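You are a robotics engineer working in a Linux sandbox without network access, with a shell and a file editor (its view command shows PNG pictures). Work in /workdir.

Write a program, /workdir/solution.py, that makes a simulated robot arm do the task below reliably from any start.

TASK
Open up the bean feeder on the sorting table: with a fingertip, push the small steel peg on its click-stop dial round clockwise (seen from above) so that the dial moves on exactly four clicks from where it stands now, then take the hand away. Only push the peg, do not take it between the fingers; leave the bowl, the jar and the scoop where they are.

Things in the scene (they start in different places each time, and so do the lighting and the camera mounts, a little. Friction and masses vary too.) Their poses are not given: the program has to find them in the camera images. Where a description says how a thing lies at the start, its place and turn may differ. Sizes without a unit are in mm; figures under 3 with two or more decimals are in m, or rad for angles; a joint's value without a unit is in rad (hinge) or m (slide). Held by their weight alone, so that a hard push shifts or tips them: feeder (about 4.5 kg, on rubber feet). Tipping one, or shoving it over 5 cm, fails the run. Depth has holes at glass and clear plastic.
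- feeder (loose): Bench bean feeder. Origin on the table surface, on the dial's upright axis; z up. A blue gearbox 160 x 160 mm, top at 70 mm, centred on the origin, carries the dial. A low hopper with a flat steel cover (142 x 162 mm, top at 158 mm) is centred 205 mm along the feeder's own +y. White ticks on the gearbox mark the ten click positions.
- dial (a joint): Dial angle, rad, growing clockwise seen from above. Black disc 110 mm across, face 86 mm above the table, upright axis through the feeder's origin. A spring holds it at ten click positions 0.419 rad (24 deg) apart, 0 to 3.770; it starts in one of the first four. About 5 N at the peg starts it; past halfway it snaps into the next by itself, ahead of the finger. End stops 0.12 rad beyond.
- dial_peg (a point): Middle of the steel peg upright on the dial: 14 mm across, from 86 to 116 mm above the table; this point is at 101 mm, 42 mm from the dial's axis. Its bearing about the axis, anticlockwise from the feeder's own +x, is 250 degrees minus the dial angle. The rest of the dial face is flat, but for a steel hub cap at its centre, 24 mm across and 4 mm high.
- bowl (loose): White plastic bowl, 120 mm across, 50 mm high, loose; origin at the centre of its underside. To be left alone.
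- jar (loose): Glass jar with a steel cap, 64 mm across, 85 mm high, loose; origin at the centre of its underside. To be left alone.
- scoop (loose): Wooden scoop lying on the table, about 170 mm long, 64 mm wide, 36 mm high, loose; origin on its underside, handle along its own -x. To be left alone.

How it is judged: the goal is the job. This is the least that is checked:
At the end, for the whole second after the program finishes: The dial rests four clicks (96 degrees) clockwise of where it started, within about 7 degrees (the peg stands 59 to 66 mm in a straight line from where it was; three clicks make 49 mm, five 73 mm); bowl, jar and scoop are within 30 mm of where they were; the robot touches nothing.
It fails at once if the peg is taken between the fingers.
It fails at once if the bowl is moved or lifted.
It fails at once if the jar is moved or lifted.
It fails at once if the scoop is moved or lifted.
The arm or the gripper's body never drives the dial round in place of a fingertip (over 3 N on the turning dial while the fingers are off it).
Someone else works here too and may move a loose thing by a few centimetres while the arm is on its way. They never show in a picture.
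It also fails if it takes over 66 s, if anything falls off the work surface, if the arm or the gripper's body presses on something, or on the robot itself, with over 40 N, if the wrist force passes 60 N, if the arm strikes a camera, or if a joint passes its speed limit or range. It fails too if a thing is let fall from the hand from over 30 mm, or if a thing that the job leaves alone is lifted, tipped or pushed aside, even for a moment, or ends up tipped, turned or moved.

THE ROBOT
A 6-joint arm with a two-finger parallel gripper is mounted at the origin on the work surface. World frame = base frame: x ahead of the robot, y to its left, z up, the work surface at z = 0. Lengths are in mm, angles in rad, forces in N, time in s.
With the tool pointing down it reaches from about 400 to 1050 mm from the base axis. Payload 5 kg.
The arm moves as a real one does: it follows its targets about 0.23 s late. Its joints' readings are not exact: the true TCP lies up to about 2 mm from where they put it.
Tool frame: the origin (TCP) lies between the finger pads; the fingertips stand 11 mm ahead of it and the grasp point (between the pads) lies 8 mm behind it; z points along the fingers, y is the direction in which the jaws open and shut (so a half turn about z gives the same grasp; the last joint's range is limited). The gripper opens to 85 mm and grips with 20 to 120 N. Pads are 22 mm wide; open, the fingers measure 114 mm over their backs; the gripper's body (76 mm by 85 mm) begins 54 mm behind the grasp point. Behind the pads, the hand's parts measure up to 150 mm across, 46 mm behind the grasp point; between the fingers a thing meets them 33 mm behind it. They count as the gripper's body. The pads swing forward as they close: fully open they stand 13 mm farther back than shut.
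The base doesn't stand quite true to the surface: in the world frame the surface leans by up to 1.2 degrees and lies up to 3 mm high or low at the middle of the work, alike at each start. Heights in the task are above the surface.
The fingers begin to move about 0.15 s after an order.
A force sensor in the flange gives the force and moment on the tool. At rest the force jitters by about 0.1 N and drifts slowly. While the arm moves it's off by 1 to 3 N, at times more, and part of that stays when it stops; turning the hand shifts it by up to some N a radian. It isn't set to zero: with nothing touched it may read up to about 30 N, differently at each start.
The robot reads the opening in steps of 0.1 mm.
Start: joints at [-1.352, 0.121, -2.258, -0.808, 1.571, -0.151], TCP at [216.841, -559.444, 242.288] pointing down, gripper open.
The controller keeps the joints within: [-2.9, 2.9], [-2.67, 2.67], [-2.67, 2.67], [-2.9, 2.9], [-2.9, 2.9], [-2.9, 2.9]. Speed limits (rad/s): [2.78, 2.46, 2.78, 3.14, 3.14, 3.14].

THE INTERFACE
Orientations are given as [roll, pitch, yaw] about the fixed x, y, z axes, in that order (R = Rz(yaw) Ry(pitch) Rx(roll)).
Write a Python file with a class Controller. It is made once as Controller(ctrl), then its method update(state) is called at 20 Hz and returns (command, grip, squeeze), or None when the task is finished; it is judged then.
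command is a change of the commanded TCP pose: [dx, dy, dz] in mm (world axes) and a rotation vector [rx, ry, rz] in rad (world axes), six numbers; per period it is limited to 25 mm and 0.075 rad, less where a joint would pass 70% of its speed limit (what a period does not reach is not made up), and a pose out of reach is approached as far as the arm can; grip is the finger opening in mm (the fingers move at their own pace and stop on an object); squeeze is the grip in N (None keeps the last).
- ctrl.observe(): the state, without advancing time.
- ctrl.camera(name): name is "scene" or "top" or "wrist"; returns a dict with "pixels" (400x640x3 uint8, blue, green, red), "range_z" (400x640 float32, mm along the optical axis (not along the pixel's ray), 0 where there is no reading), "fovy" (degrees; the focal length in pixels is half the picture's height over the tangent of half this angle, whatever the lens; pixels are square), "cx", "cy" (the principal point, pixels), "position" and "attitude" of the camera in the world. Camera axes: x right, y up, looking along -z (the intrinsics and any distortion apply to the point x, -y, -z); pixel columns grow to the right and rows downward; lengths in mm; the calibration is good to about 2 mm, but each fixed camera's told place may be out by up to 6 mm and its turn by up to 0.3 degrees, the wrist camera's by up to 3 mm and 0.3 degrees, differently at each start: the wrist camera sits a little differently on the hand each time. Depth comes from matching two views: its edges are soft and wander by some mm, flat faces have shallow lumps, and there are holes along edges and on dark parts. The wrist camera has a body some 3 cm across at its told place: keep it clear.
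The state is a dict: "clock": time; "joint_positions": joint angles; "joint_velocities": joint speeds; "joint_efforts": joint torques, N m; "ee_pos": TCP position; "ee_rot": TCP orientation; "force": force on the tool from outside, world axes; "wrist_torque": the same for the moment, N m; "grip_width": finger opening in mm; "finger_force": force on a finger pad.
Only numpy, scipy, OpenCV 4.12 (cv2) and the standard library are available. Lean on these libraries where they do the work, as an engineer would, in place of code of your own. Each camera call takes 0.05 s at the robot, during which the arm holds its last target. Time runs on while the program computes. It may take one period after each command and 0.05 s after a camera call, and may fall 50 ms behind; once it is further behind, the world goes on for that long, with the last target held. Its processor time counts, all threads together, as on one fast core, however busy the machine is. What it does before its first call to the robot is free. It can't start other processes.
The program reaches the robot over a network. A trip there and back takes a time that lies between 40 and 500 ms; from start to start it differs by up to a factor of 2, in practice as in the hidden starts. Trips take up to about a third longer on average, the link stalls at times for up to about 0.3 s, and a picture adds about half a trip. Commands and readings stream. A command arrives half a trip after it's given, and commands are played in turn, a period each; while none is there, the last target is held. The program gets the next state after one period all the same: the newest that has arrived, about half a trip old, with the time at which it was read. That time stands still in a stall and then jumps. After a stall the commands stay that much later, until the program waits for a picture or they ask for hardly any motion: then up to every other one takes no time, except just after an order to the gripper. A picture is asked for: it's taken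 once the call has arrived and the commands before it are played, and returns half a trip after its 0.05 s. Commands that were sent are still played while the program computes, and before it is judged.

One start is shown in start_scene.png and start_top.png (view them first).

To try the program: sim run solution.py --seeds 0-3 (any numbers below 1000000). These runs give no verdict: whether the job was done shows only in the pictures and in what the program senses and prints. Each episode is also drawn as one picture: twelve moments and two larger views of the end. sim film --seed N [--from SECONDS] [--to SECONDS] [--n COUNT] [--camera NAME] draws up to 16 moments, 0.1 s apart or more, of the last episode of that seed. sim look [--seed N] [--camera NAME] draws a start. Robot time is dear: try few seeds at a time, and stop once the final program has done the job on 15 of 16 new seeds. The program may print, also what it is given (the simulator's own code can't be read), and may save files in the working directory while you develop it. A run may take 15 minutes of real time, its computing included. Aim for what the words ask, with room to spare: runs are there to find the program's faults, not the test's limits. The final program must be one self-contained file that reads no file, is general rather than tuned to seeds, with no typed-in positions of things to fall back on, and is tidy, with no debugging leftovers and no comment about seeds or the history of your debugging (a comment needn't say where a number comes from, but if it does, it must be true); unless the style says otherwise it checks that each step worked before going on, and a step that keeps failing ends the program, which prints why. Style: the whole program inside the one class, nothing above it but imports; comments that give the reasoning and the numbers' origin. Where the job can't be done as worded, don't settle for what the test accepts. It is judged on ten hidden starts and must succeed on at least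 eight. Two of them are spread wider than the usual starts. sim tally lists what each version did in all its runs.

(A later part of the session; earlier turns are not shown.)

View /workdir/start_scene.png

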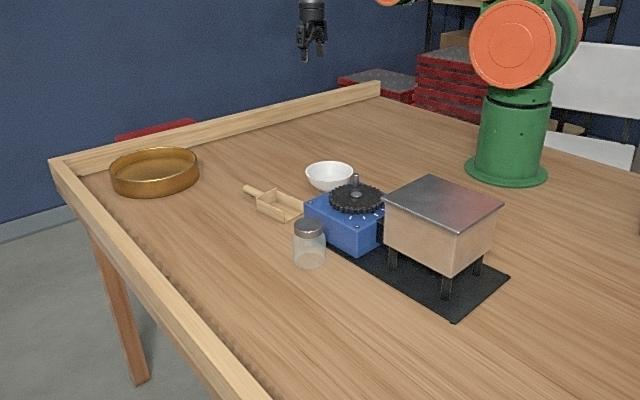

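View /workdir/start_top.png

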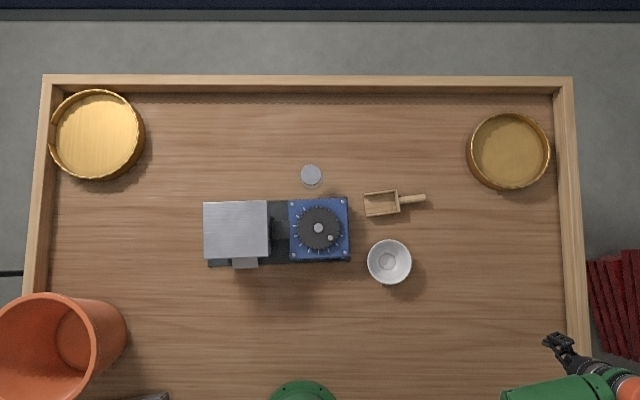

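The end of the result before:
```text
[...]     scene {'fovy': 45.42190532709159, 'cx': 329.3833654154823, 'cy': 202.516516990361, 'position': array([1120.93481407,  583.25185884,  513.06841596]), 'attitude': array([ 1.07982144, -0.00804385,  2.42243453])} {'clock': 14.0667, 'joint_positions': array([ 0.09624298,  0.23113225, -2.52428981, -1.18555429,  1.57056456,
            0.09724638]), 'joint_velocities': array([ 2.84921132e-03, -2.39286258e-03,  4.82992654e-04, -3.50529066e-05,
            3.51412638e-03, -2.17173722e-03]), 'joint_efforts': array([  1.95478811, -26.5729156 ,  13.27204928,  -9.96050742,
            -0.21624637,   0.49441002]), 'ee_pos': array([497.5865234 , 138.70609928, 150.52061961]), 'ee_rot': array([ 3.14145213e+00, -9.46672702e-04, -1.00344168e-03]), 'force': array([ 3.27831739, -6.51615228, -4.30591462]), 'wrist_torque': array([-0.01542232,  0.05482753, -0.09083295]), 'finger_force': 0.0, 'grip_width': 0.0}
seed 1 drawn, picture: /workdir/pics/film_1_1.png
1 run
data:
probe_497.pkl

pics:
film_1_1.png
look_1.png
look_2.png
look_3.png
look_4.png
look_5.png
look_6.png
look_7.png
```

```bash
cd /workdir; cat > v.py <<'E'
import numpy as np,cv2,pickle
from scipy.spatial.transform import Rotation as R
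def cloud(c):
    z=c['range_z']; f=200/np.tan(np.radians(c['fovy'])/2); v,u=np.mgrid[:400,:640]
    return np.stack([(u-c['cx'])/f*z,-(v-c['cy'])/f*z,-z],-1)@R.from_euler('xyz',c['attitude']).as_matrix().T+c['position']
def hm(c,lo=55,hi=130):
    P=cloud(c);h=cv2.applyColorMap(np.clip((P[...,2]-lo)/(hi-lo)*255,0,255).astype('u1'),cv2.COLORMAP_TURBO);h[c['range_z']==0]=0;return h
if __name__=='__main__':
    d=pickle.load(open('data/probe_497.pkl','rb'))
    cv2.imwrite('m.png',np.vstack([np.hstack([d[i][1]['pixels'],hm(d[i][1])]) for i in (2,3,6,7,8)]))
E
python3 v.py
```

View /workdir/m.png

View /workdir/pics/film_1_1.png

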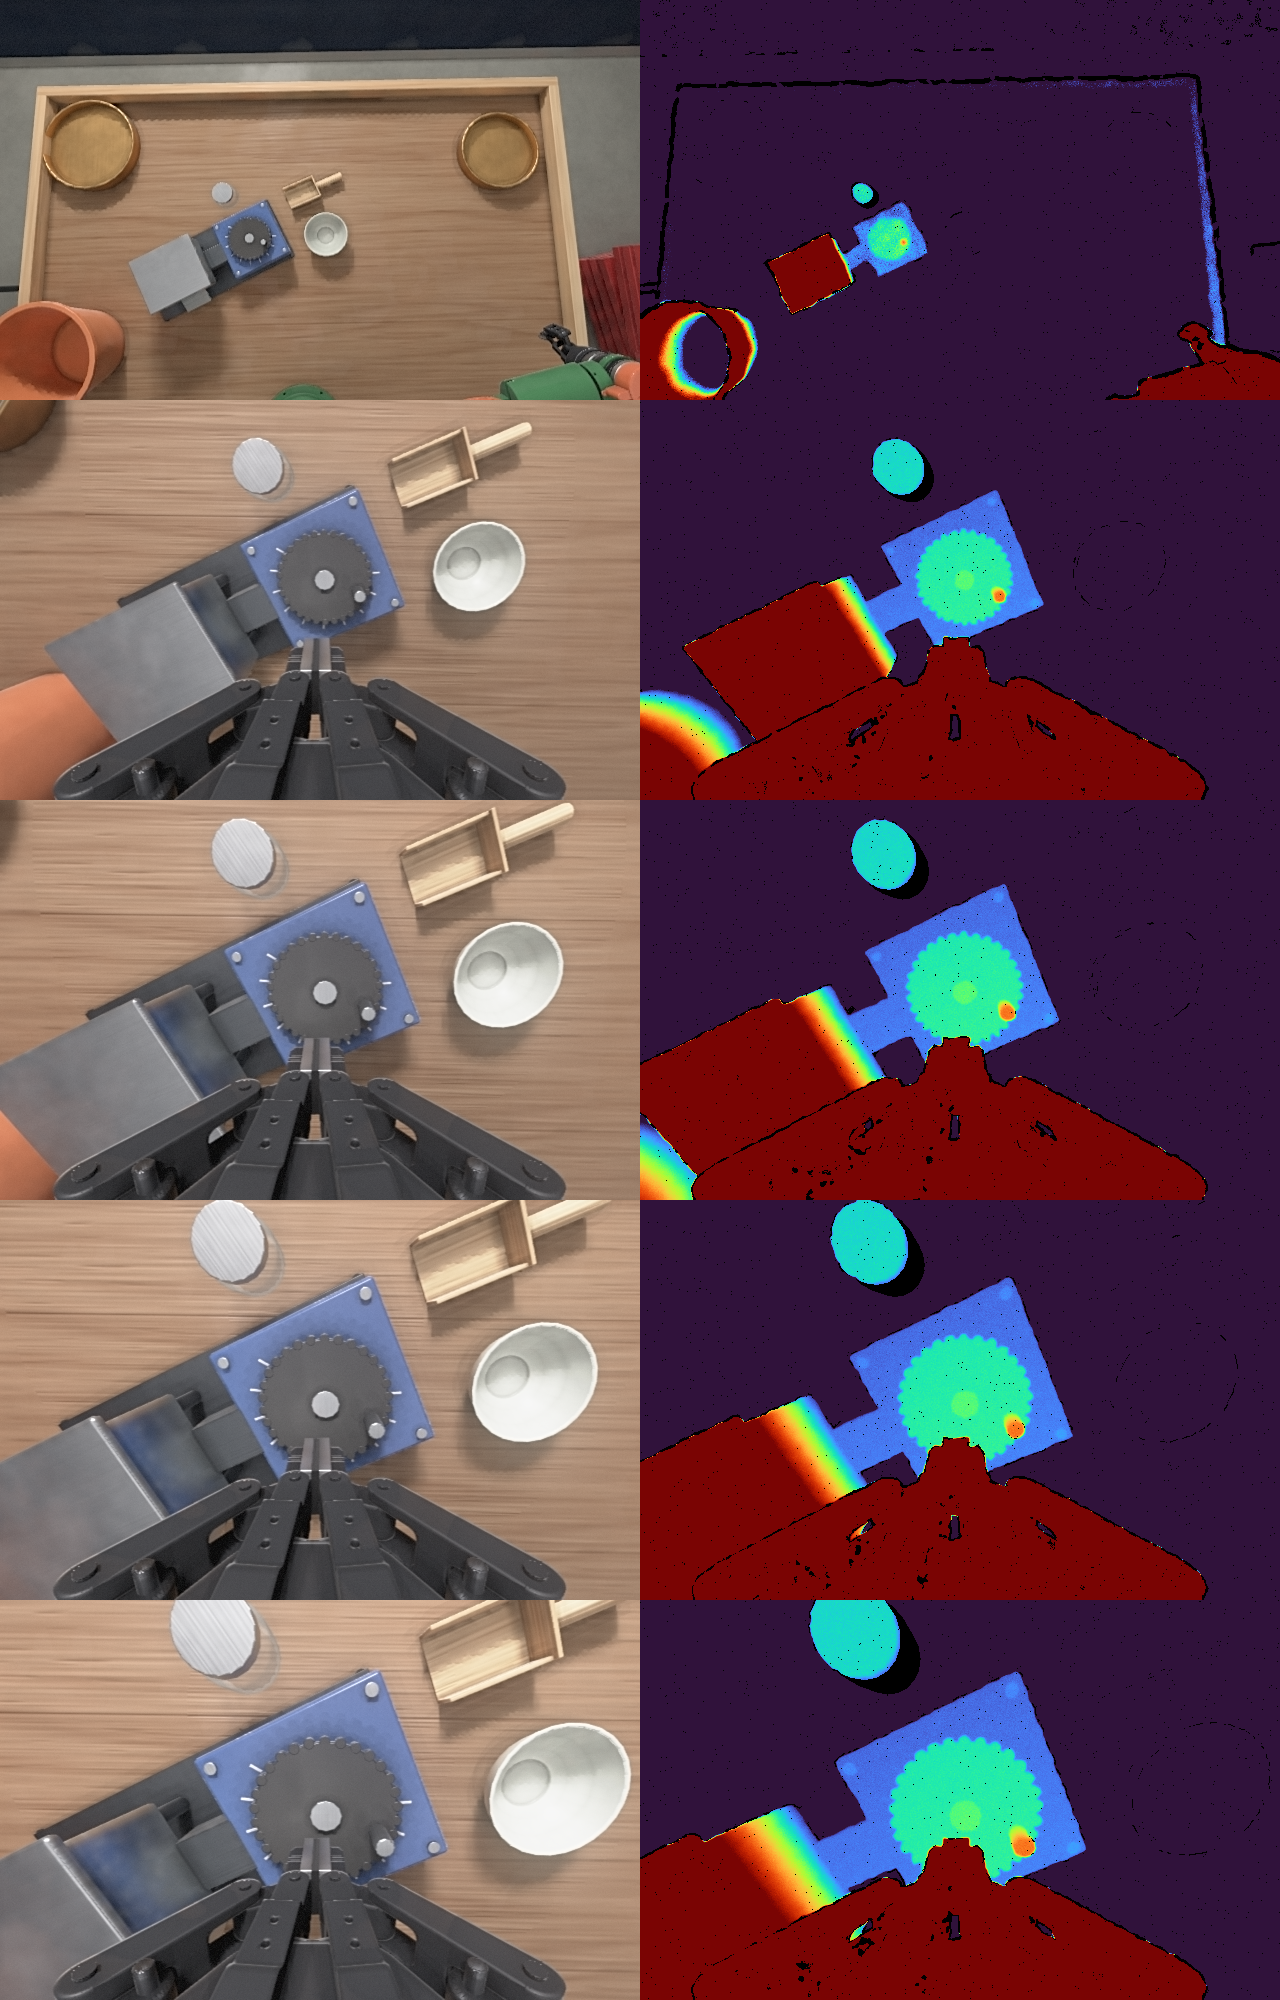

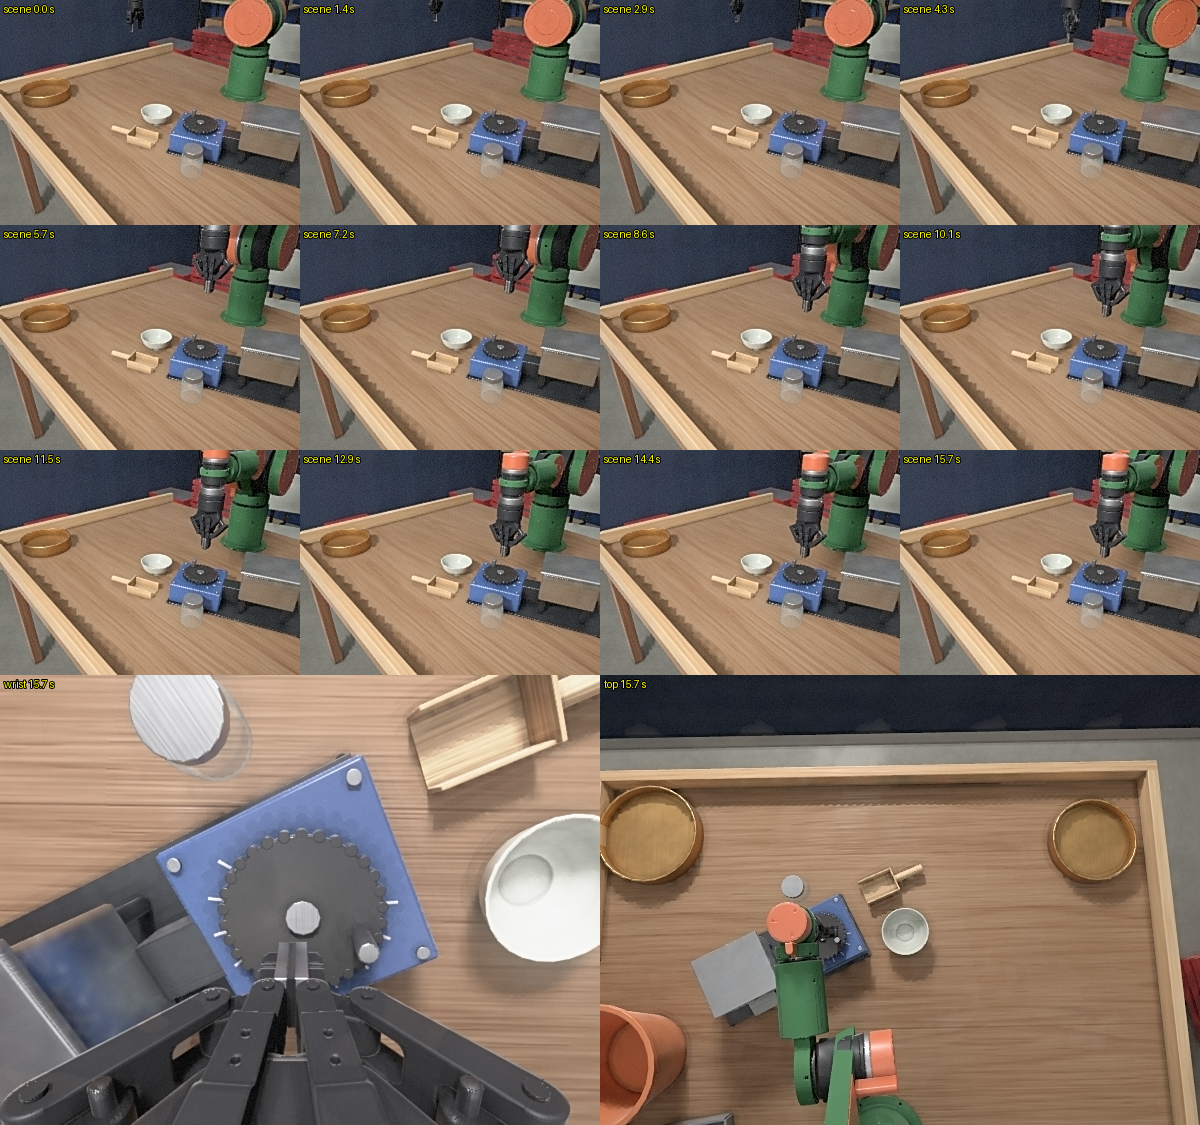

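```bash
cd /workdir; cat > a.py <<'E'
from v import *
np.set_printoptions(precision=2,suppress=True)
d=pickle.load(open('data/probe_497.pkl','rb'))
for i in (3,6,7,8):
    n,c,s=d[i];P=cloud(c);ok=c['range_z']>0
    T=(P-s['ee_pos'])@R.from_euler('xyz',s['ee_rot']).as_matrix()
    hand=ok&(T[...,2]<16)
    r=np.hypot(P[...,0]-497,P[...,1]-139)
    face=ok&(r<65)&(abs(P[...,2]-85)<6)
    g=c['pixels'].mean(2)
    hub=ok&(r<25)&(g>150)&~hand
    peg=ok&(r<60)&(P[...,2]>110)&(P[...,2]<120)&~hand
    print(P[face].mean(0),P[hub].mean(0),np.median(P[peg],0),P[peg&(g>140)].mean(0))
    if i in(3,8):
        for z in range(12,-70,-4):
            m=hand&(abs(T[...,2]-z)<2)
            if m.sum(): print(z,m.sum(),np.percentile(T[m][:,1],[1,99]),np.percentile(T[m][:,0],[5,50,95]))
n,c,s=d[3]
f=200/np.tan(np.radians(c['fovy'])/2)
Rt=R.from_euler('xyz',s['ee_rot']).as_matrix();Rc=R.from_euler('xyz',c['attitude']).as_matrix()
print('cam in tool',(c['position']-s['ee_pos'])@Rt)
im=cv2.resize(c['pixels'][220:310,260:380],None,fx=8,fy=8,interpolation=cv2.INTER_CUBIC)
for p in ([11,0,11],[11,7,11],[11,-7,11],[11,0,-26]):
    q=(Rt@p+s['ee_pos']-c['position'])@Rc;u=c['cx']+f*q[0]/-q[2];v=c['cy']-f*q[1]/-q[2]
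    cv2.circle(im,(int((u-260+.5)*8),int((v-220+.5)*8)),4,(0,0,255),-1)
z=c['range_z'][220:310,260:380]
h=cv2.applyColorMap(np.clip((z-100)*3,0,255).astype('u1'),cv2.COLORMAP_TURBO)
cv2.imwrite('m.png',np.hstack([im,cv2.resize(h,None,fx=8,fy=8,interpolation=0)]))
E
python3 a.py
```

View /workdir/m.png

```text
[500.35 137.4   82.3 ] [498.66 136.26  86.08] [485.4   97.15 112.31] [485.46  97.04 112.31]
12 15 [-65.43 126.08] [-62.38  -0.54   6.64]
8 34 [-148.12   78.51] [-53.94  -0.21   8.67]
4 57 [-79.39  24.39] [-18.47   9.     9.9 ]
0 128 [-55.55  12.82] [-3.96  6.83 10.15]
-4 181 [-51.85  54.06] [-15.31   6.52  10.3 ]
-8 206 [-18.49  24.  ] [ 2.43  8.18 10.27]
-12 242 [-61.54  28.59] [-8.36  7.97 10.1 ]
-16 260 [-56.63  43.92] [-12.46   6.65  10.  ]
-20 238 [-54.35  38.76] [-26.79   9.01  10.26]
-24 212 [-56.28  63.12] [-16.79   9.42  10.4 ]
-28 532 [-44.09  35.82] [-10.45   4.63  10.15]
-32 340 [-72.28  61.43] [-14.84   8.26  11.9 ]
-36 783 [-45.93  37.62] [-9.68 10.18 12.13]
-40 1132 [-42.12  37.99] [-8.72 10.44 12.22]
-44 1826 [-43.02  36.98] [-8.98 10.17 11.59]
-48 2482 [-40.61  37.52] [-8.98  4.45 11.29]
-52 1622 [-52.64  43.23] [-9.04  9.88 12.39]
-56 1754 [-51.56  51.09] [-8.24 10.59 15.78]
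-60 2876 [-51.99  46.76] [-6.45 10.37 16.06]
-64 3885 [-55.09  49.89] [-6.32  9.74 15.99]
-68 4000 [-57.23  53.24] [-5.01 10.2  16.04]
[502.12 137.13  82.27] [498.83 136.01  86.09] [486.34  97.47 112.21] [486.1   96.88 112.24]
[505.89 136.51  82.13] [498.95 135.82  85.93] [486.33  97.43 112.38] [486.47  96.8  112.28]
[508.66 135.88  82.06] [499.17 135.69  86.01] [486.39  97.3  112.14] [486.15  96.21 112.24]
12 720 [-153.52    6.93] [-52.02 -23.46   2.83]
8 279 [-166.93   13.22] [-51.1  -21.85   6.48]
4 419 [-167.58   12.22] [-45.29  -6.62   9.9 ]
0 1843 [-171.6    7.6] [-42.92  -6.7   10.06]
-4 11950 [-189.41   -4.95] [-83.66 -39.26   1.13]
-8 255 [-159.12   46.55] [-67.26   5.98  10.2 ]
-12 260 [-145.89   26.16] [-49.03   6.25  10.16]
-16 262 [-133.73   46.41] [-36.44   6.31  10.21]
-20 242 [-122.08   43.53] [-32.82   8.82  10.26]
-24 234 [-122.6    61.95] [-26.76   9.34  10.24]
-28 566 [-99.51  42.71] [-13.72   4.11  10.12]
-32 366 [-106.75   45.27] [-19.5    7.77  11.89]
-36 774 [-86.16  55.81] [-10.    10.27  12.27]
-40 1104 [-47.55  39.45] [-9.01 10.46 12.31]
-44 1864 [-43.59  36.72] [-8.99 10.18 11.51]
-48 2470 [-41.67  39.1 ] [-9.01  5.2  11.38]
-52 1550 [-50.16  43.61] [-8.93 10.01 12.66]
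-56 1802 [-51.36  49.21] [-8.32 10.67 15.75]
-60 2933 [-51.99  47.06] [-6.41 10.44 16.1 ]
-64 3893 [-54.69  49.56] [-6.39  9.71 15.93]
-68 4030 [-57.09  53.25] [-5.31 10.12 16.06]
cam in tool [  71.73    1.37 -132.17]
```

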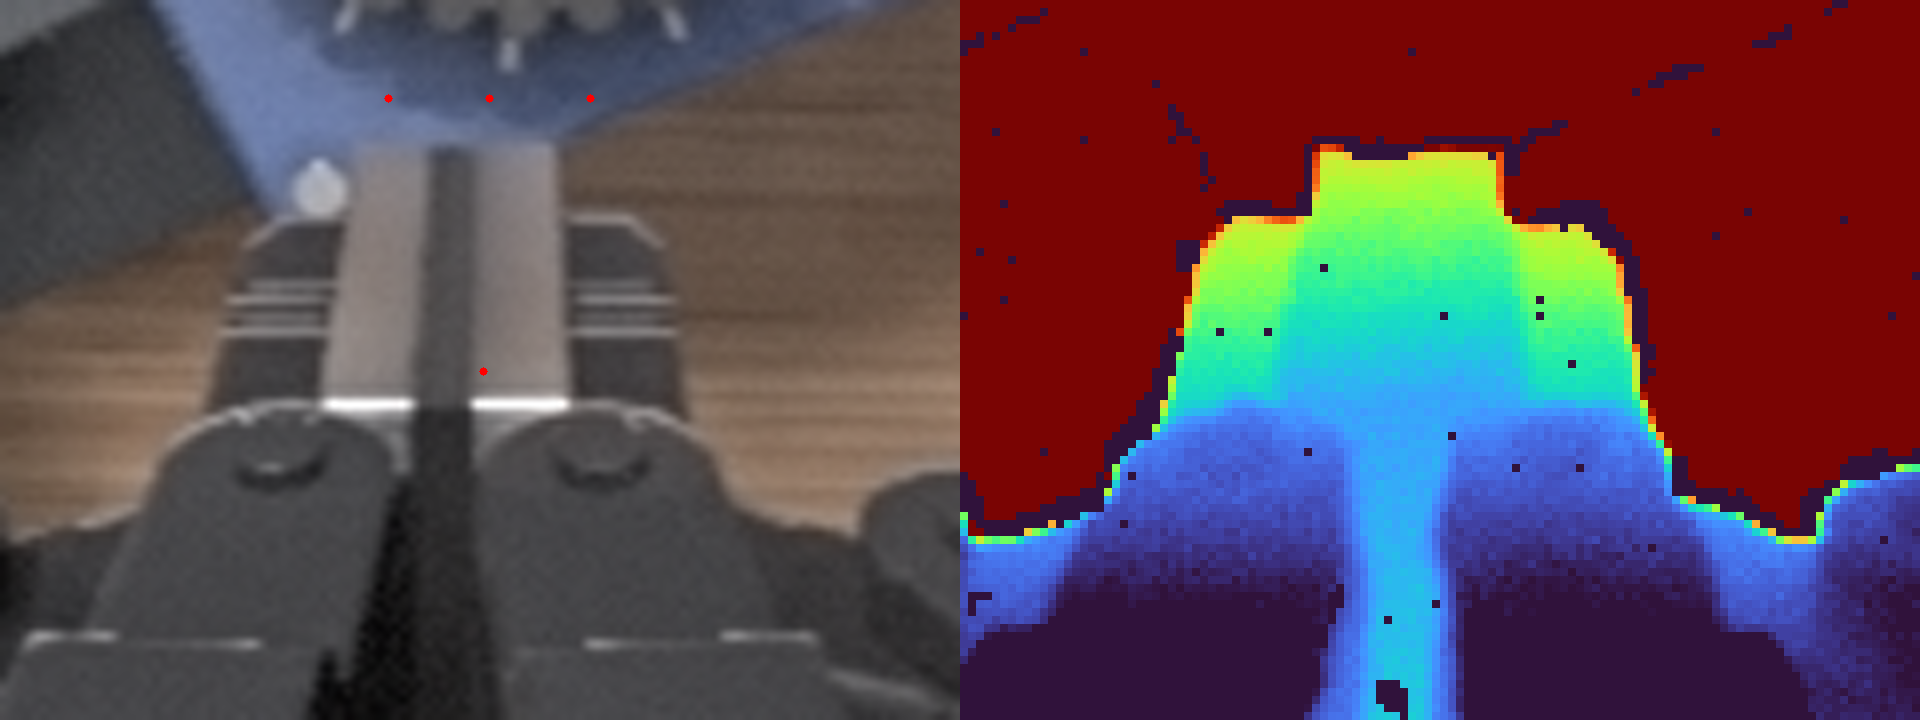

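```bash
cd /workdir; cat > solution.py <<'E'
import cv2
import numpy as np
from scipy.spatial.transform import Rotation


class Controller:
    """Moves the bean feeder's dial on four clicks by pushing its peg.

    A fixed camera finds the feeder roughly; the wrist camera then measures the
    dial's axis, the peg and the click it stands in. The fingers stay shut and
    the back of one fingertip pushes, so the peg cannot get between them. The
    hand swings about the dial's axis, which keeps that back square to the
    peg's path. A last look from above counts the clicks made.

    The job is a generator that yields one command per period. Units: mm, rad,
    N, s. Bearings and yaws are anticlockwise from the world's +x.
    """

    # The feeder, from the task's description.
    CLICKS = 4
    CLICK = np.radians(24)
    PEG_BEARING_AT_ZERO = np.radians(250)
    PEG_ORBIT, PEG_RADIUS = 42.0, 7.0
    BOX_SIDE, HOPPER_OFFSET = 160.0, 205.0
    BOX_TOP, DIAL_FACE, PEG_TOP, HOPPER_TOP = 70.0, 86.0, 116.0, 158.0
    DIAL_RADIUS = 56.5  # 55 as described, plus half the knurls seen on its rim

    # The robot, from its description.
    PERIOD = 0.05
    TIP_AHEAD = 11.0
    PAD_HALF_WIDTH = 11.0
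    FINGER_THICKNESS = 14.5  # (114 over the backs - 85 opening) / 2
    WRIST_RANGE = 2.7  # the last joint's 2.9, less a margin
    SQUEEZE = 60.0  # far above the 5 N push, so the fingers stay shut

    # Heights of the fingertips above the table.
    LOOK_HEIGHT = 225.0  # well over the hopper, with all the gearbox in view
    HOVER_HEIGHT = 136.0  # 20 over the peg
    PUSH_HEIGHT = 97.0  # 11 over the dial's face, 19 of the peg to push on

    # Room between finger and peg going down and up: 8 mm along the peg's path.
    GAP = 8.0 / PEG_ORBIT
    # The dial snaps home from 12 degrees to either side. Stopping 2 degrees
    # short is near the middle of that and lets the spring seat it.
    STOP_SHORT = np.radians(2)
    # Above the 5 N push plus the sensor's shift as the hand turns, and far
    # below the 60 N limit.
    FORCE_LIMIT = 20.0
    # Mean speeds (mm/s, rad/s). Slow beside the peg: lag and link together can
    # delay a stop by most of a second.
    FAST, NEAR, SLOW = (220.0, 0.7), (70.0, 0.7), (17.0, 0.35)
    ATTEMPTS = 3
    LAST_START = 44.0  # a push and its check take under 20 s of the 66 allowed

    def __init__(self, ctrl):
        self.ctrl = ctrl
        self.state = ctrl.observe()
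        self.adopt_measured_pose()
        self.camera_shift = None  # wrist camera's mounting error, tool axes
        self.centre = None  # dial's axis (x, y)
        self.table_z = None  # table height under the feeder
        self.feeder_yaw = None
        self.bearing = None  # of the peg about the axis
        self.click = None  # 0 to 9
        self.steps = self.run()

    def update(self, state):
        self.state = state
        command = next(self.steps, None)
        return None if command is None else (command, 0.0, self.SQUEEZE)

    # ------------------------------------------------------------- the job

    def run(self):
        try:
            yield from self.turn_dial()
        except RuntimeError as reason:
            print(f"Stopped: {reason}.")
            if self.table_z is not None:
                yield from self.glide(self.at_height(self.LOOK_HEIGHT), self.NEAR)

    def turn_dial(self):
        self.find_feeder()
        yield from self.survey()
        first = self.click
        if not 0 <= first <= 3:
            raise RuntimeError(f"the dial reads click {first}, not one of the first four")
        # Clicks are read against the gearbox, so the goal holds even if
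        # someone moves the feeder.
        goal = first + self.CLICKS
        for _ in range(self.ATTEMPTS):
            if self.state["clock"] > self.LAST_START:
                break
            yield from self.line_up(goal)
            yield from self.push(goal)
            yield from self.survey()  # also takes the hand away
            if self.click == goal:
                print(f"Done: the dial went from click {first} to click {goal}.")
                return
            print(f"The push left the dial at click {self.click} instead of {goal}.")
        raise RuntimeError(f"out of tries or time at click {self.click}, wanted {goal}")

    def survey(self):
        """Measures the dial from well above, from other spots if need be."""
        # The fingers hide what lies behind the TCP (tool -x), so stand back.
        for back, drop in ((30.0, 0.0), (55.0, 15.0), (10.0, 30.0)):
            yaw = self.feeder_yaw if self.click is None else self.pose[3]
            xy = self.centre - back * self.unit(yaw)
            z = self.tcp_z(self.LOOK_HEIGHT - drop)
            yaw = self.reachable_yaw(yaw, 0.0)
            yield from self.move(np.r_[xy, z, yaw], self.FAST)
            fault = self.measure_dial()
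            if fault is None:
                return
            print(f"Poor view of the dial: {fault}.")
        raise RuntimeError("the wrist camera cannot measure the dial")

    def line_up(self, goal):
        """Hovers behind the peg, until a fresh look agrees with the spot."""
        for _ in range(self.ATTEMPTS + 1):
            yield from self.move(self.hover_pose(goal), self.NEAR)
            fault = self.measure_dial()
            if fault is None:
                wanted = self.hover_pose(goal)
                # A few mm are measuring error; more means the feeder was moved.
                if np.linalg.norm(wanted[:3] - self.pose[:3]) < 4.0:
                    yield from self.glide(wanted, self.NEAR)
                    return
            print(f"Looking again: {fault or 'the feeder has moved'}.")
            yield from self.glide(self.at_height(self.LOOK_HEIGHT), self.FAST)
            yield from self.survey()
        raise RuntimeError("could not line the finger up with the peg")

    def hover_pose(self, goal):
        """The pose above the start of the push: tool x radial, y along the path."""
        sweep = self.sweep_to(goal)
        sense = np.sign(sweep)
        start = self.bearing - sense * self.GAP
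        ahead = sense * self.unit(start + np.pi / 2)
        xy = (self.centre + self.PEG_ORBIT * self.unit(start)
              - (self.PEG_RADIUS + self.FINGER_THICKNESS) * ahead)
        # Tool x inwards is preferred: it puts the camera over the dial.
        yaw = self.reachable_yaw(start + np.pi, sweep)
        return np.r_[xy, self.tcp_z(self.HOVER_HEIGHT), yaw]

    def sweep_to(self, goal):
        """The hand's turn about the axis: clockwise (negative) unless overshot."""
        if self.click == goal:
            raise RuntimeError("two looks disagree on whether the dial has arrived")
        turn = (self.click - goal) * self.CLICK
        return turn + np.sign(turn) * (self.GAP - self.STOP_SHORT)

    def push(self, goal):
        """Goes down behind the peg, swings round, backs off the peg and rises."""
        sweep = self.sweep_to(goal)
        free = yield from self.guarded(self.move(self.at_height(self.PUSH_HEIGHT), self.SLOW))
        if free:
            yield from self.guarded(self.swing(sweep))
            yield from self.swing(-np.sign(sweep) * self.GAP)
        yield from self.glide(self.at_height(self.LOOK_HEIGHT), self.NEAR)

    # -------------------------------------------------------------- motion
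    # self.pose is the commanded (x, y, z, yaw); the tool always points down.
    # The yaw is not wrapped, so that it tells the last joint's winding.

    def adopt_measured_pose(self):
        joints = self.state["joint_positions"]
        wound = joints[0] - joints[5]  # the yaw, for a tool pointing down
        yaw = wound + self.wrap(self.state["ee_rot"][2] - wound)
        self.pose = np.r_[self.state["ee_pos"], yaw]

    def reachable_yaw(self, yaw, sweep):
        """This yaw, or a half turn from it, leaving the last joint room to sweep."""
        # The base joint turns about as far as the TCP's bearing from the base.
        base = (self.state["joint_positions"][0] + self.angle(self.centre)
                - self.angle(self.state["ee_pos"]))
        midway = self.wrap(yaw + sweep / 2 - base)
        if abs(midway) + abs(sweep) / 2 > self.WRIST_RANGE:
            midway -= np.sign(midway) * np.pi
        return base + midway - sweep / 2

    def tcp_z(self, tip_height):
        return self.table_z + tip_height + self.TIP_AHEAD

    def at_height(self, tip_height):
        return np.r_[self.pose[:2], self.tcp_z(tip_height), self.pose[3]]

    def follow(self, path, length, turn, speed):
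        """Commands path(0) to path(1), starting and stopping softly."""
        duration = max(length / speed[0], abs(turn) / speed[1]) + 0.25
        for phase in np.linspace(0, np.pi, int(duration / self.PERIOD) + 1)[1:]:
            pose = path((1 - np.cos(phase)) / 2)
            step, self.pose = pose - self.pose, pose
            yield np.r_[step[:3], 0.0, 0.0, step[3]]

    def glide(self, target, speed):
        """Goes round the base: a straight line could cut inside the arm's reach."""
        a, b = (np.r_[np.hypot(*p[:2]), self.angle(p), p[2:]] for p in (self.pose, target))

        def path(share):
            radius, bearing, z, yaw = a + share * (b - a)
            return np.r_[radius * self.unit(bearing), z, yaw]

        change = target - self.pose
        yield from self.follow(path, np.linalg.norm(change[:3]), change[3], speed)

    def move(self, target, speed):
        """Glides and checks the arrival, making up what the arm's limits cut off."""
        for _ in range(2):
            yield from self.glide(target, speed)
            if (yield from self.settle()):
                return
            self.adopt_measured_pose()
        raise RuntimeError(f"the arm does not reach {np.round(target[:3])}")

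    def swing(self, sweep):
        """Turns the whole hand about the dial's axis."""
        start = self.pose
        arm = start[:2] - self.centre
        radius, bearing = np.linalg.norm(arm), self.angle(arm)

        def path(share):
            xy = self.centre + radius * self.unit(bearing + share * sweep)
            return np.r_[xy, start[2], start[3] + share * sweep]

        yield from self.follow(path, radius * abs(sweep), sweep, self.SLOW)
        if not (yield from self.settle()):
            print("The arm fell short of its arc.")
            self.adopt_measured_pose()

    def settle(self):
        """Waits until the arm rests at the commanded pose; False if it does not."""
        # 2.5 s covers the slowest trip, a stall and the arm's lag.
        for _ in range(int(2.5 / self.PERIOD)):
            yield np.zeros(6)
            if (np.linalg.norm(self.state["ee_pos"] - self.pose[:3]) < 2.0
                    and abs(self.wrap(self.state["ee_rot"][2] - self.pose[3])) < 0.02
                    and np.abs(self.state["joint_velocities"]).max() < 0.012):
                return True
        return False

    def guarded(self, motion):
        """Plays a motion, but breaks off (False) if the hand meets too much force."""
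        zero = np.array(self.state["force"])  # the sensor is not set to zero
        for command in motion:
            yield command
            force = np.linalg.norm(self.state["force"] - zero)
            if force > self.FORCE_LIMIT:
                print(f"The finger met {force:.0f} N; backing off.")
                return False
        return True

    # -------------------------------------------------------------- vision

    def find_feeder(self):
        """Rough place of the feeder: a blue square with the hopper beside it."""
        for name in ("top", "scene", "top"):
            shot = self.ctrl.camera(name)
            points = self.point_cloud(shot)
            # 20 mm allows for the table's lean and a fixed camera's errors.
            box = self.blue(shot) & (np.abs(points[..., 2] - self.BOX_TOP) < 20)
            cover = points[np.abs(points[..., 2] - self.HOPPER_TOP) < 20][:, :2]
            joined = cv2.morphologyEx(box.astype(np.uint8), cv2.MORPH_CLOSE, np.ones((5, 5)))
            _, labels, stats, _ = cv2.connectedComponentsWithStats(joined)
            for label in 1 + np.argsort(-stats[1:, cv2.CC_STAT_AREA])[:5]:
                top = points[box & (labels == label)]
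                if len(top) < 100:
                    continue
                centre, sides, degrees = cv2.minAreaRect(top[:, :2].astype(np.float32))
                yaws = np.radians(degrees) + np.arange(4) * np.pi / 2
                spots = centre + self.HOPPER_OFFSET * self.unit(yaws + np.pi / 2).T
                votes = [np.sum(np.linalg.norm(cover - spot, axis=1) < 60) for spot in spots]
                if np.allclose(sides, self.BOX_SIDE, atol=40) and max(votes) > 100:
                    self.centre = np.array(centre)
                    self.table_z = np.median(top[:, 2]) - self.BOX_TOP
                    self.feeder_yaw = self.wrap(yaws[np.argmax(votes)])
                    return
        raise RuntimeError("neither fixed camera shows the feeder")

    def measure_dial(self):
        """Updates the feeder and peg from a wrist picture, or returns what is wrong."""
        shot = dict(self.ctrl.camera("wrist"))
        tool = Rotation.from_euler("xyz", self.state["ee_rot"]).as_matrix()
        if self.camera_shift is None:
            self.camera_shift = self.mounting_error(shot, tool)
            if self.camera_shift is None:
                return "the shut fingers are not where they should be"
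        shot["position"] = shot["position"] + tool @ self.camera_shift
        points = self.point_cloud(shot)
        heights = points[..., 2]

        near = np.linalg.norm(points[..., :2] - self.centre, axis=2) < self.BOX_SIDE
        box = near & self.blue(shot) & (np.abs(heights - self.table_z - self.BOX_TOP) < 20)
        if box.sum() < 500:
            return "no gearbox in view"
        table_z = np.median(heights[box]) - self.BOX_TOP

        # 150 mm to each side holds the dial even if it was moved by 8 cm.
        face = self.level_map(shot, heights, table_z + self.DIAL_FACE, self.centre, 150, 1.0)
        centre, match = self.find_disc(*face, self.DIAL_RADIUS)
        if match < 0.2:
            return "no dial in view"
        top = self.level_map(shot, heights, table_z + self.PEG_TOP, centre, 65, 0.5)
        peg, match = self.find_disc(*top, self.PEG_RADIUS)
        if match < 0.25 or abs(np.linalg.norm(peg - centre) - self.PEG_ORBIT) > 4:
            return "no peg on its circle"
        lid = self.level_map(shot, heights, table_z + self.BOX_TOP, centre, 115, 1.5)
        yaw = self.square_yaw(*lid, centre)

        bearing = self.angle(peg - centre)
        # Wrapped about the middle of the dial's travel, 4.5 clicks.
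        clicks = 4.5 + self.wrap(
            self.PEG_BEARING_AT_ZERO + yaw - bearing - 4.5 * self.CLICK) / self.CLICK
        if abs(clicks - round(clicks)) > 0.25:  # 6 degrees; the task allows 7
            return "the peg reads between two clicks"
        self.centre, self.table_z, self.feeder_yaw = centre, table_z, yaw
        self.bearing, self.click = bearing, round(clicks)
        return None

    def mounting_error(self, shot, tool):
        """The camera shift that puts the shut fingers where they are known to be."""
        x, y, z = ((self.point_cloud(shot).reshape(-1, 3) - self.state["ee_pos"]) @ tool).T
        # The fingers' sides face the camera and are symmetric about y = 0.
        sides = (np.abs(x - self.PAD_HALF_WIDTH) < 8) & (np.abs(y) < 60) & (z > -45) & (z < 0)
        if self.state["grip_width"] > 2 or sides.sum() < 300:
            return None
        middle = y[sides].mean()
        pads = sides & (np.abs(y - middle) < 5) & (z > -20)
        if pads.sum() < 30:
            return None
        shift = np.array([self.PAD_HALF_WIDTH - np.median(x[pads]), -middle, 0.0])
        # The stated errors add up to 6 mm. Height needs no correction:
        # PUSH_HEIGHT has room for that much either way.
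        return shift if np.abs(shift).max() < 6 else None

    def level_map(self, shot, heights, z, centre, reach, pitch):
        """A plan view of the level z around centre: grid points and their marks.

        +1: a surface at that level; -1: the camera sees down past it; 0: hidden
        or without depth, so neither the hand nor holes pull a fit aside.
        """
        ticks = np.arange(-reach, reach + pitch / 2, pitch)
        grid = np.stack(np.meshgrid(ticks, ticks), axis=-1) + centre
        focal, axes = self.optics(shot)
        local = (np.dstack([grid, np.full(grid.shape[:2], z)]) - shot["position"]) @ axes
        column = shot["cx"] - focal * local[..., 0] / local[..., 2]
        row = shot["cy"] + focal * local[..., 1] / local[..., 2]
        band = (self.DIAL_FACE - self.BOX_TOP) / 2  # parts the two closest levels
        marks = (np.abs(heights - z) <= band).astype(np.float32) - (heights < z - band)
        return grid, cv2.remap(marks, column.astype(np.float32), row.astype(np.float32),
                               cv2.INTER_LINEAR)

    @staticmethod
    def find_disc(grid, marks, radius):
        """Centre of the best disc in a level map, and its match (1 is perfect)."""
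        rim = 6.0  # the edge is sought within this, as depth edges wander
        pitch = grid[0, 1, 0] - grid[0, 0, 0]
        half = int((radius + rim) / pitch) + 1
        ticks = np.arange(-half, half + 1) * pitch
        inside = (radius - np.hypot(*np.meshgrid(ticks, ticks))) / rim
        kernel = np.where(np.abs(inside) < 1, np.sin(np.pi * inside), 0.0)
        for side in (kernel > 0, kernel < 0):  # equal weights: a plain area scores 0
            kernel[side] /= 2 * abs(kernel[side].sum())
        score = cv2.filter2D(marks, -1, kernel, borderType=cv2.BORDER_CONSTANT)
        _, match, _, (column, row) = cv2.minMaxLoc(score)
        return grid[row, column], match

    def square_yaw(self, grid, marks, centre):
        """Yaw at which the gearbox's square best covers its level map."""
        offsets = grid - centre
        half = self.BOX_SIDE / 2
        distance = np.linalg.norm(offsets, axis=2)
        corners = (distance > half) & (distance < half * np.sqrt(2))
        offsets, marks = offsets[corners], marks[corners]
        # A square repeats every quarter turn; the last known yaw picks which.
        yaws = self.feeder_yaw + np.radians(np.arange(-45, 45, 0.5))
        extent = np.maximum(np.abs(offsets @ self.unit(yaws)),
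                            np.abs(offsets @ self.unit(yaws + np.pi / 2)))
        cover = np.clip(half - extent, -3, 3)  # a soft edge, as in the depth picture
        return yaws[np.argmax(marks @ cover)]

    def point_cloud(self, shot):
        """World point of every pixel; NaN where there is no depth."""
        focal, axes = self.optics(shot)
        depth = np.where(shot["range_z"] > 0, shot["range_z"], np.nan)
        row, column = np.indices(depth.shape)
        local = np.dstack([(column - shot["cx"]) / focal * depth,
                           (shot["cy"] - row) / focal * depth, -depth])
        return local @ axes.T + shot["position"]

    @staticmethod
    def optics(shot):
        """Focal length in pixels, and the camera's axes in the world."""
        focal = len(shot["pixels"]) / 2 / np.tan(np.radians(shot["fovy"]) / 2)
        return focal, Rotation.from_euler("xyz", shot["attitude"]).as_matrix()

    @staticmethod
    def blue(shot):
        """The gearbox's paint, with wide bounds for glare and tinted light."""
        hsv = cv2.cvtColor(shot["pixels"], cv2.COLOR_BGR2HSV)
        return cv2.inRange(hsv, (95, 45, 25), (130, 255, 255)) > 0

    @staticmethod
    def unit(angle):
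        return np.array([np.cos(angle), np.sin(angle)])

    @staticmethod
    def angle(vector):
        return np.arctan2(vector[1], vector[0])

    @staticmethod
    def wrap(angle):
        return (angle + np.pi) % (2 * np.pi) - np.pi
E
cat > tail.txt <<'E'

import pickle
Base=Controller
class Controller(Base):
    def __init__(s,ctrl):
        s.log=[];s.shots=[];s.dd=[]
        class W:
            def observe(w): return ctrl.observe()
            def camera(w,n):
                c=ctrl.camera(n); s.shots.append((n,dict(c),s.state)); return c
        Base.__init__(s,W())
    def find_disc(s,*a):
        r=Base.find_disc(*a); s.dd.append(r); return r
    def measure_dial(s):
        s.dd=[]
        r=Base.measure_dial(s)
        if r is None: print('t%.1f'%s.state['clock'],'c',s.centre.round(1),'peg',s.dd[1][0].round(1),'z%.1f yaw%.1f b%.1f clicks%.2f orbit%.1f m %.2f %.2f'%(s.table_z,np.degrees(s.feeder_yaw),np.degrees(s.bearing)%360,((250+np.degrees(s.feeder_yaw-s.bearing)+30)%360-30)/24,np.linalg.norm(s.dd[0][0]-s.dd[1][0]),s.dd[0][1],s.dd[1][1]),s.camera_shift[:2].round(1))
        return r
    def update(s,st):
        r=Base.update(s,st); s.log.append((st,s.pose.copy(),s.centre,s.bearing,s.table_z))
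        if r is None:
            n='data/run_%d_%d.pkl'%tuple(s.centre);print(n);pickle.dump((s.log,s.shots),open(n,'wb'))
        return r
E
cat solution.py tail.txt > dev.py
cat > off.py <<'E'
from dev import *
import time
d=pickle.load(open('data/probe_497.pkl','rb'))
class C:
    i=2
    def observe(s):return d[s.i][2]
    def camera(s,n):return d[s.i][1]
c=C();k=Controller(c)
for c.i in(0,2):
    try:k.find_feeder();print(k.centre,k.table_z,np.degrees(k.feeder_yaw))
    except RuntimeError as e:print(e)
for c.i in (6,3,7,8):
    k.state=c.observe();t=time.process_time();print(k.measure_dial(),time.process_time()-t)
E
python3 off.py
```

```text
neither fixed camera shows the feeder
[493.80337524 143.17678833] -3.0536360212627187 25.05611419677735
t9.4 c [499.8 134.2] peg [487.8  95.7] z-4.5 yaw25.1 b252.7 clicks0.93 orbit40.3 m 0.71 0.96 [1.2 2. ]
None 0.22524306000000005
t6.7 c [498.8 134.2] peg [486.8  95.2] z-4.2 yaw25.1 b252.9 clicks0.92 orbit40.8 m 0.79 0.95 [1.2 2. ]
None 0.1422269410000001
t11.8 c [499.8 133.2] peg [488.3  95.2] z-4.6 yaw25.1 b253.2 clicks0.91 orbit39.7 m 0.68 0.97 [1.2 2. ]
None 0.15747179499999997
t14.2 c [499.8 133.2] peg [488.3  95.2] z-4.7 yaw25.1 b253.2 clicks0.91 orbit39.7 m 0.64 0.93 [1.2 2. ]
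None 0.1587769830000001
```

```bash
cd /workdir; cat > o2.py <<'E'
from v import *
from solution import Controller as K
d=pickle.load(open('data/probe_497.pkl','rb'));c=d[0][1];P=cloud(c)
b=K.blue(c)&(abs(P[...,2]-70)<20)
print(cv2.minAreaRect(P[b][:,:2].astype('f4')))
im=c['pixels'].copy();im[b]=(0,255,0);cv2.imwrite('m.png',np.hstack([im,hm(c,0,180)]))
E
python3 o2.py; sim run dev.py --seeds 0-1
```

View /workdir/m.png

```text
((-810.13671875, -892.5784912109375), (3191.0078125, 2240.601318359375), 0.43932944536209106)
seed 0: ran (20.42 s)
  peaks (forces smoothed over 0.04 s; joint_speed as a share of its limit): {'wrist_N': 5.33, 'joint_speed': 0.19}
  printed:
    t3.5 c [655.4 -87.2] peg [ 629.4 -117.2] z-3.0 yaw26.4 b229.1 clicks1.97 orbit39.7 m 0.79 0.95 [ 1.4 -1.2]
    t5.8 c [655.4 -87.2] peg [ 630.4 -117.7] z-3.1 yaw26.4 b230.7 clicks1.91 orbit39.4 m 0.75 0.96 [ 1.4 -1.2]
    t18.9 c [656.4 -86.2] peg [629.9 -56.2] z-2.9 yaw26.4 b131.5 clicks6.04 orbit40.0 m 0.81 0.93 [ 1.4 -1.2]
    Done: the dial went from click 2 to click 6.
    data/run_656_-86.pkl
seed 1: ran (21.32 s, 0.05 s of it while the program computed)
  peaks (forces smoothed over 0.04 s; joint_speed as a share of its limit): {'wrist_N': 5.21, 'joint_speed': 0.29}
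  printed:
    t4.1 c [499.1 133.5] peg [487.1  95. ] z-4.3 yaw25.1 b252.7 clicks0.93 orbit40.3 m 0.79 0.96 [1.2 2.2]
    t6.6 c [500.1 133.5] peg [487.6  95.5] z-4.4 yaw25.6 b251.8 clicks0.99 orbit40.0 m 0.75 0.97 [1.2 2.2]
    t19.8 c [499.1 133.5] peg [463.1 151.5] z-4.2 yaw25.1 b153.4 clicks5.07 orbit40.2 m 0.79 0.94 [1.2 2.2]
    Done: the dial went from click 1 to click 5.
    data/run_499_133.pkl
seed 0 drawn, picture: /workdir/pics/film_3_0.png
seed 1 drawn, picture: /workdir/pics/film_3_1.png
2 run
```

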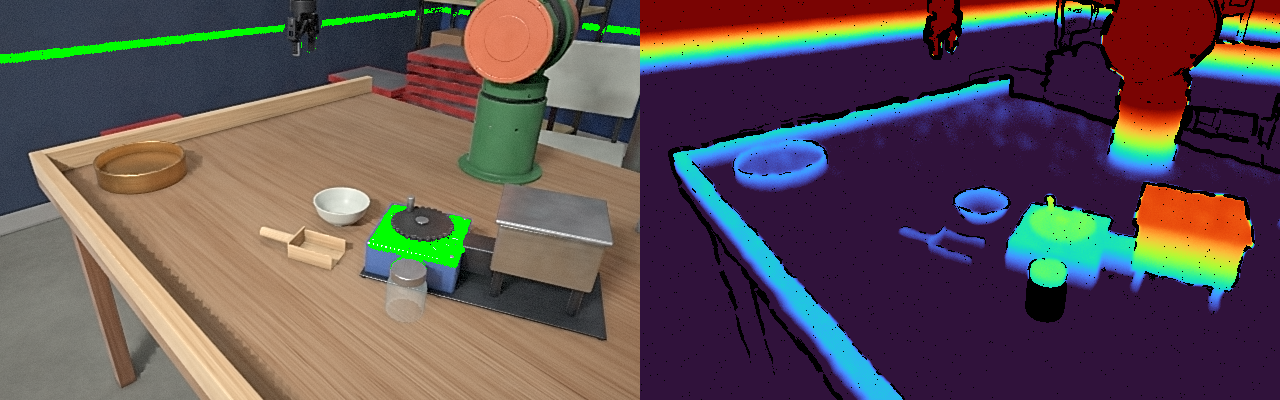

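```bash
cd /workdir; cat >> o2.py <<'E'
b&=np.hypot(P[...,0],P[...,1])<1100
print(cv2.minAreaRect(P[b][:,:2].astype('f4')))
e=cv2.erode(b.astype('u1'),np.ones((3,3)))>0
print(cv2.minAreaRect(P[e][:,:2].astype('f4')))
z=np.median(P[b][:,2]);print(z,cv2.minAreaRect(P[b&(abs(P[...,2]-z)<5)][:,:2].astype('f4')))
E
python3 o2.py
cat > ft.py <<'E'
import sys,pickle,numpy as np,cv2
rows=[]
for f in sys.argv[1:]:
    log,shots=pickle.load(open(f,'rb'));im=np.full((240,700,3),255,'u1')
    X=lambda a:int((a+15)*5.5);Y=lambda v:int(170-v*20)
    for a in range(0,110,12):cv2.line(im,(X(a),0),(X(a),240),(150,)*3 if a%24==0 else (225,)*3);cv2.putText(im,str(a),(X(a),235),0,.4,0)
    for v in(0,5):cv2.line(im,(0,Y(v)),(700,Y(v)),(200,)*3)
    f0=None
    for st,pose,c,b,tz in log:
        if b is None or st['ee_pos'][2]>tz+110:continue
        d=st['ee_pos'][:2]-c;a=np.arctan2(d[1],d[0])-np.arctan2(21.5,42)
        if f0 is None:f0=st['force']
        F=st['force']-f0;ang=np.degrees((b-a+np.pi)%(2*np.pi)-np.pi)
        for v,col in((F[:2]@[-np.sin(a),np.cos(a)],(0,0,255)),(F[:2]@[np.cos(a),np.sin(a)],(0,160,0)),(F[2],(255,0,0))):cv2.circle(im,(X(ang),Y(v)),2 if col[2] else 1,col,-1)
    cv2.putText(im,f,(5,12),0,.4,0);rows.append(im)
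if len(rows)%2:rows.append(rows[0]*0)
cv2.imwrite('m.png',np.vstack([np.hstack(rows[i:i+2]) for i in range(0,len(rows),2)]))
E
python3 ft.py data/run*
```

View /workdir/m.png

View /workdir/pics/film_3_0.png

```text
((-810.13671875, -892.5784912109375), (3191.0078125, 2240.601318359375), 0.43932944536209106)
((525.5736083984375, 147.54458618164062), (235.39938354492188, 163.1855010986328), 26.97128677368164)
((513.8178100585938, 144.54234313964844), (166.34521484375, 154.3559112548828), 26.662841796875)
60.92142079873463 ((529.0367431640625, 149.7134552001953), (224.30416870117188, 157.49237060546875), 27.05893325805664)
```

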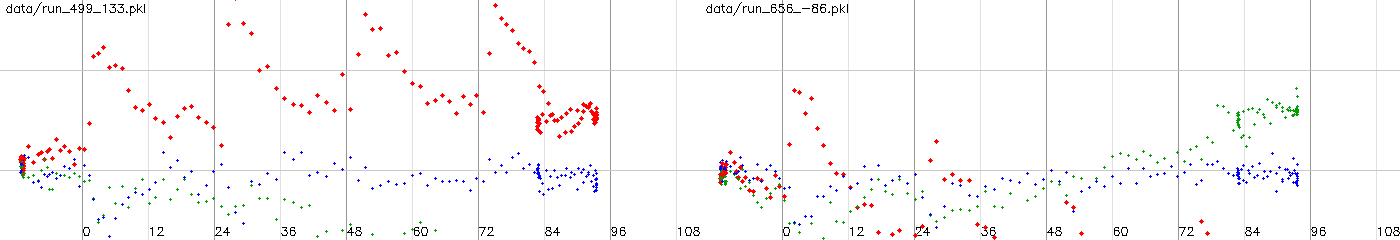

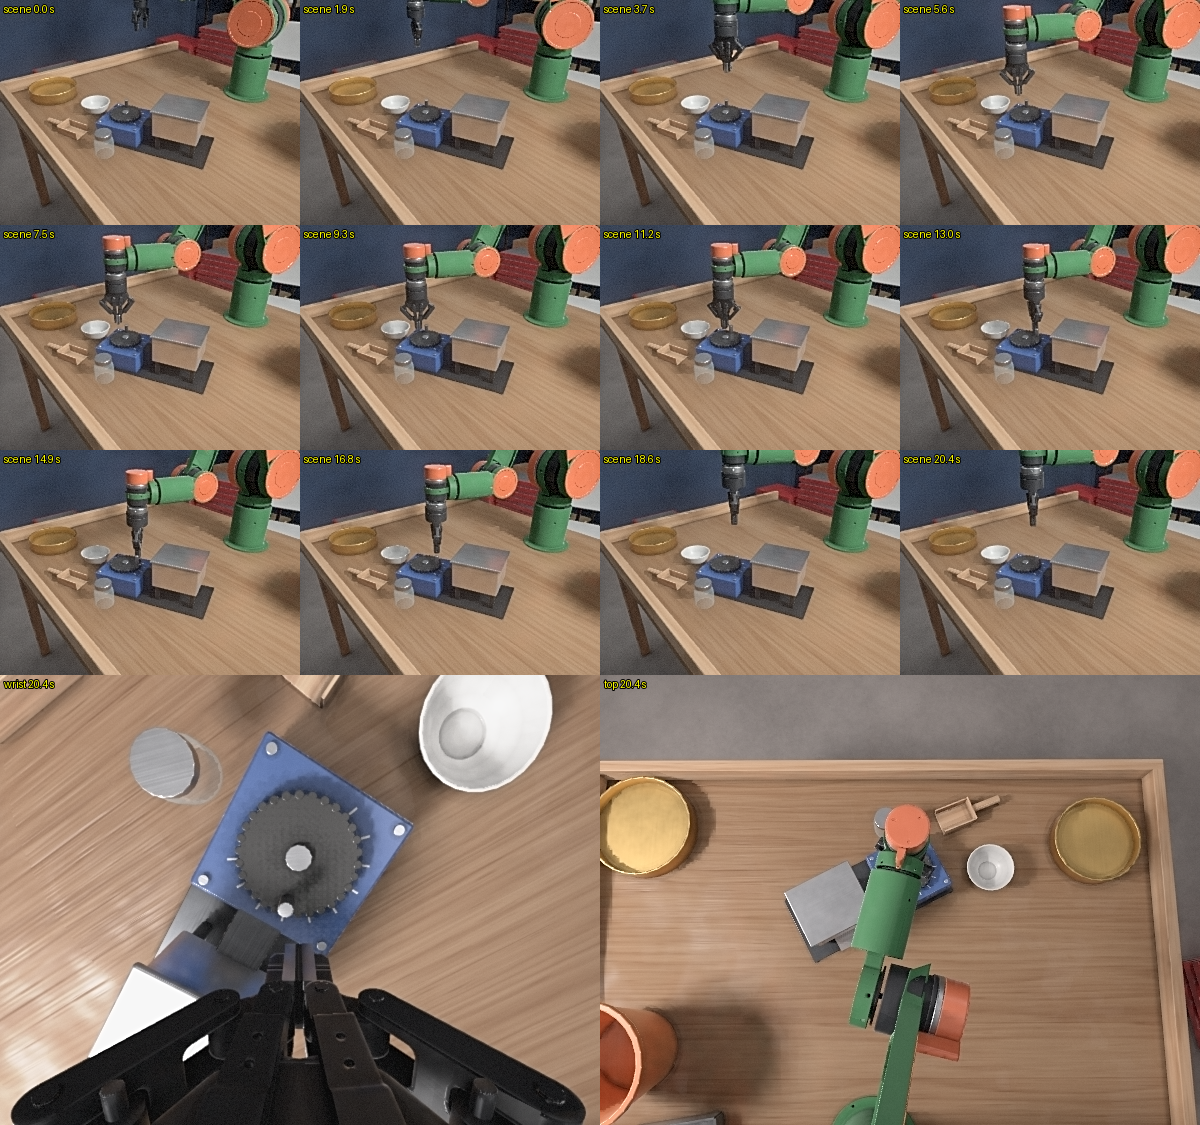

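```bash
cd /workdir; python3 - <<'E'
s=open('solution.py').read()
s=s.replace("""            joined = cv2.morphologyEx(box.astype(np.uint8), cv2.MORPH_CLOSE, np.ones((5, 5)))
""","""            # Opening drops blue glints on steel; closing bridges ticks and holes.
            solid = cv2.morphologyEx(box.astype(np.uint8), cv2.MORPH_OPEN, np.ones((3, 3)))
            joined = cv2.morphologyEx(solid, cv2.MORPH_CLOSE, np.ones((9, 9)))
""").replace("top = points[box & (labels == label)]","top = points[(solid > 0) & (labels == label)]")
s=s.replace("""        band = (self.DIAL_FACE - self.BOX_TOP) / 2  # parts the two closest levels
        marks = (np.abs(heights - z) <= band).astype(np.float32) - (heights < z - band)
""","""        # Only 5 mm down, as side walls would widen a shape towards the camera.
        below = heights < z - 5
        marks = (~below & (heights < z + 8)).astype(np.float32) - below
""")
open('solution.py','w').write(s)
E
cat solution.py tail.txt > dev.py; python3 off.py
cat > rep.py <<'E'
from dev import *
import sys
for f in sys.argv[1:]:
    log,d=pickle.load(open(f,'rb'));print(f)
    class C:
        i=0
        def observe(s):return d[s.i][2]
        def camera(s,n):return d[s.i][1]
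    c=C();k=Controller(c);k.find_feeder();print(k.centre,k.table_z,np.degrees(k.feeder_yaw))
    for c.i in range(1,len(d)):
        k.state=c.observe();r=k.measure_dial()
        if r:print(r)
E
python3 rep.py data/run*; python3 -c "
import pickle,numpy as np
l,_=pickle.load(open('data/run_499_133.pkl','rb'))
print([(round(x[0]['finger_force'],1),x[0]['grip_width']) for x in l[170:300:3]])"
```

```text
neither fixed camera shows the feeder
[494.42791748 141.85679626] -3.038287429285674 25.070407867431634
t9.4 c [499.4 133.9] peg [487.9  95.4] z-4.5 yaw25.1 b253.4 clicks0.90 orbit40.2 m 0.73 0.96 [1.2 2. ]
None 0.2024615999999999
t6.7 c [499.4 133.9] peg [486.9  95.4] z-4.2 yaw25.1 b252.0 clicks0.96 orbit40.5 m 0.82 0.91 [1.2 2. ]
None 0.15252104899999996
t11.8 c [499.4 133.9] peg [487.9  95.4] z-4.6 yaw25.1 b253.4 clicks0.90 orbit40.2 m 0.68 0.96 [1.2 2. ]
None 0.15626762799999994
t14.2 c [499.4 133.9] peg [487.9  94.9] z-4.7 yaw25.1 b253.6 clicks0.90 orbit40.7 m 0.65 0.96 [1.2 2. ]
None 0.157268921
data/run_499_133.pkl
[494.12490845 143.50019836] -3.4156011026084343 26.119634628295888
t4.1 c [499.1 133.5] peg [487.1  95. ] z-4.3 yaw25.1 b252.7 clicks0.93 orbit40.3 m 0.81 0.93 [1.2 2.2]
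t6.6 c [499.1 133.5] peg [487.6  95. ] z-4.4 yaw25.6 b253.4 clicks0.93 orbit40.2 m 0.76 0.98 [1.2 2.2]
t19.8 c [499.1 133.5] peg [463.1 151.5] z-4.2 yaw25.1 b153.4 clicks5.07 orbit40.2 m 0.80 0.92 [1.2 2.2]
data/run_656_-86.pkl
[659.23596191 -86.7759552 ] 0.5746863429338873 27.908851623535156
t3.5 c [655.2 -86.8] peg [ 628.7 -117.3] z-3.0 yaw26.4 b229.0 clicks1.97 orbit40.4 m 0.80 0.96 [ 1.4 -1.2]
t5.8 c [655.2 -87.8] peg [ 629.7 -118.3] z-3.1 yaw26.4 b230.1 clicks1.93 orbit39.8 m 0.75 0.97 [ 1.4 -1.2]
t18.9 c [656.2 -86.8] peg [629.7 -55.8] z-2.9 yaw26.4 b130.5 clicks6.08 orbit40.8 m 0.80 0.90 [ 1.4 -1.2]
[(0.0, 0.0), (0.0, 0.0), (0.0, 0.0), (0.0, 0.0), (0.0, 0.0), (0.0, 0.0), (0.0, 0.0), (0.0, 0.0), (0.0, 0.0), (0.0, 0.0), (0.0, 0.0), (0.0, 0.0), (0.0, 0.0), (0.0, 0.0), (0.0, 0.0), (0.7, -0.0), (2.1, -0.0), (1.4, -0.0), (0.7, -0.0), (0.0, -0.0), (0.0, 0.0), (0.0, 0.0), (2.4, -0.0), (1.8, -0.0), (0.9, -0.0), (0.0, -0.0), (0.0, 0.0), (0.0, 0.0), (2.2, -0.0), (1.3, -0.0), (0.4, -0.0), (0.0, 0.0), (0.0, 0.0), (0.0, 0.0), (2.3, -0.0), (1.7, -0.0), (1.0, -0.0), (0.5, -0.0), (0.0, 0.0), (0.0, 0.0), (0.0, 0.0), (0.0, 0.0), (0.0, 0.0), (0.0, 0.0)]
```

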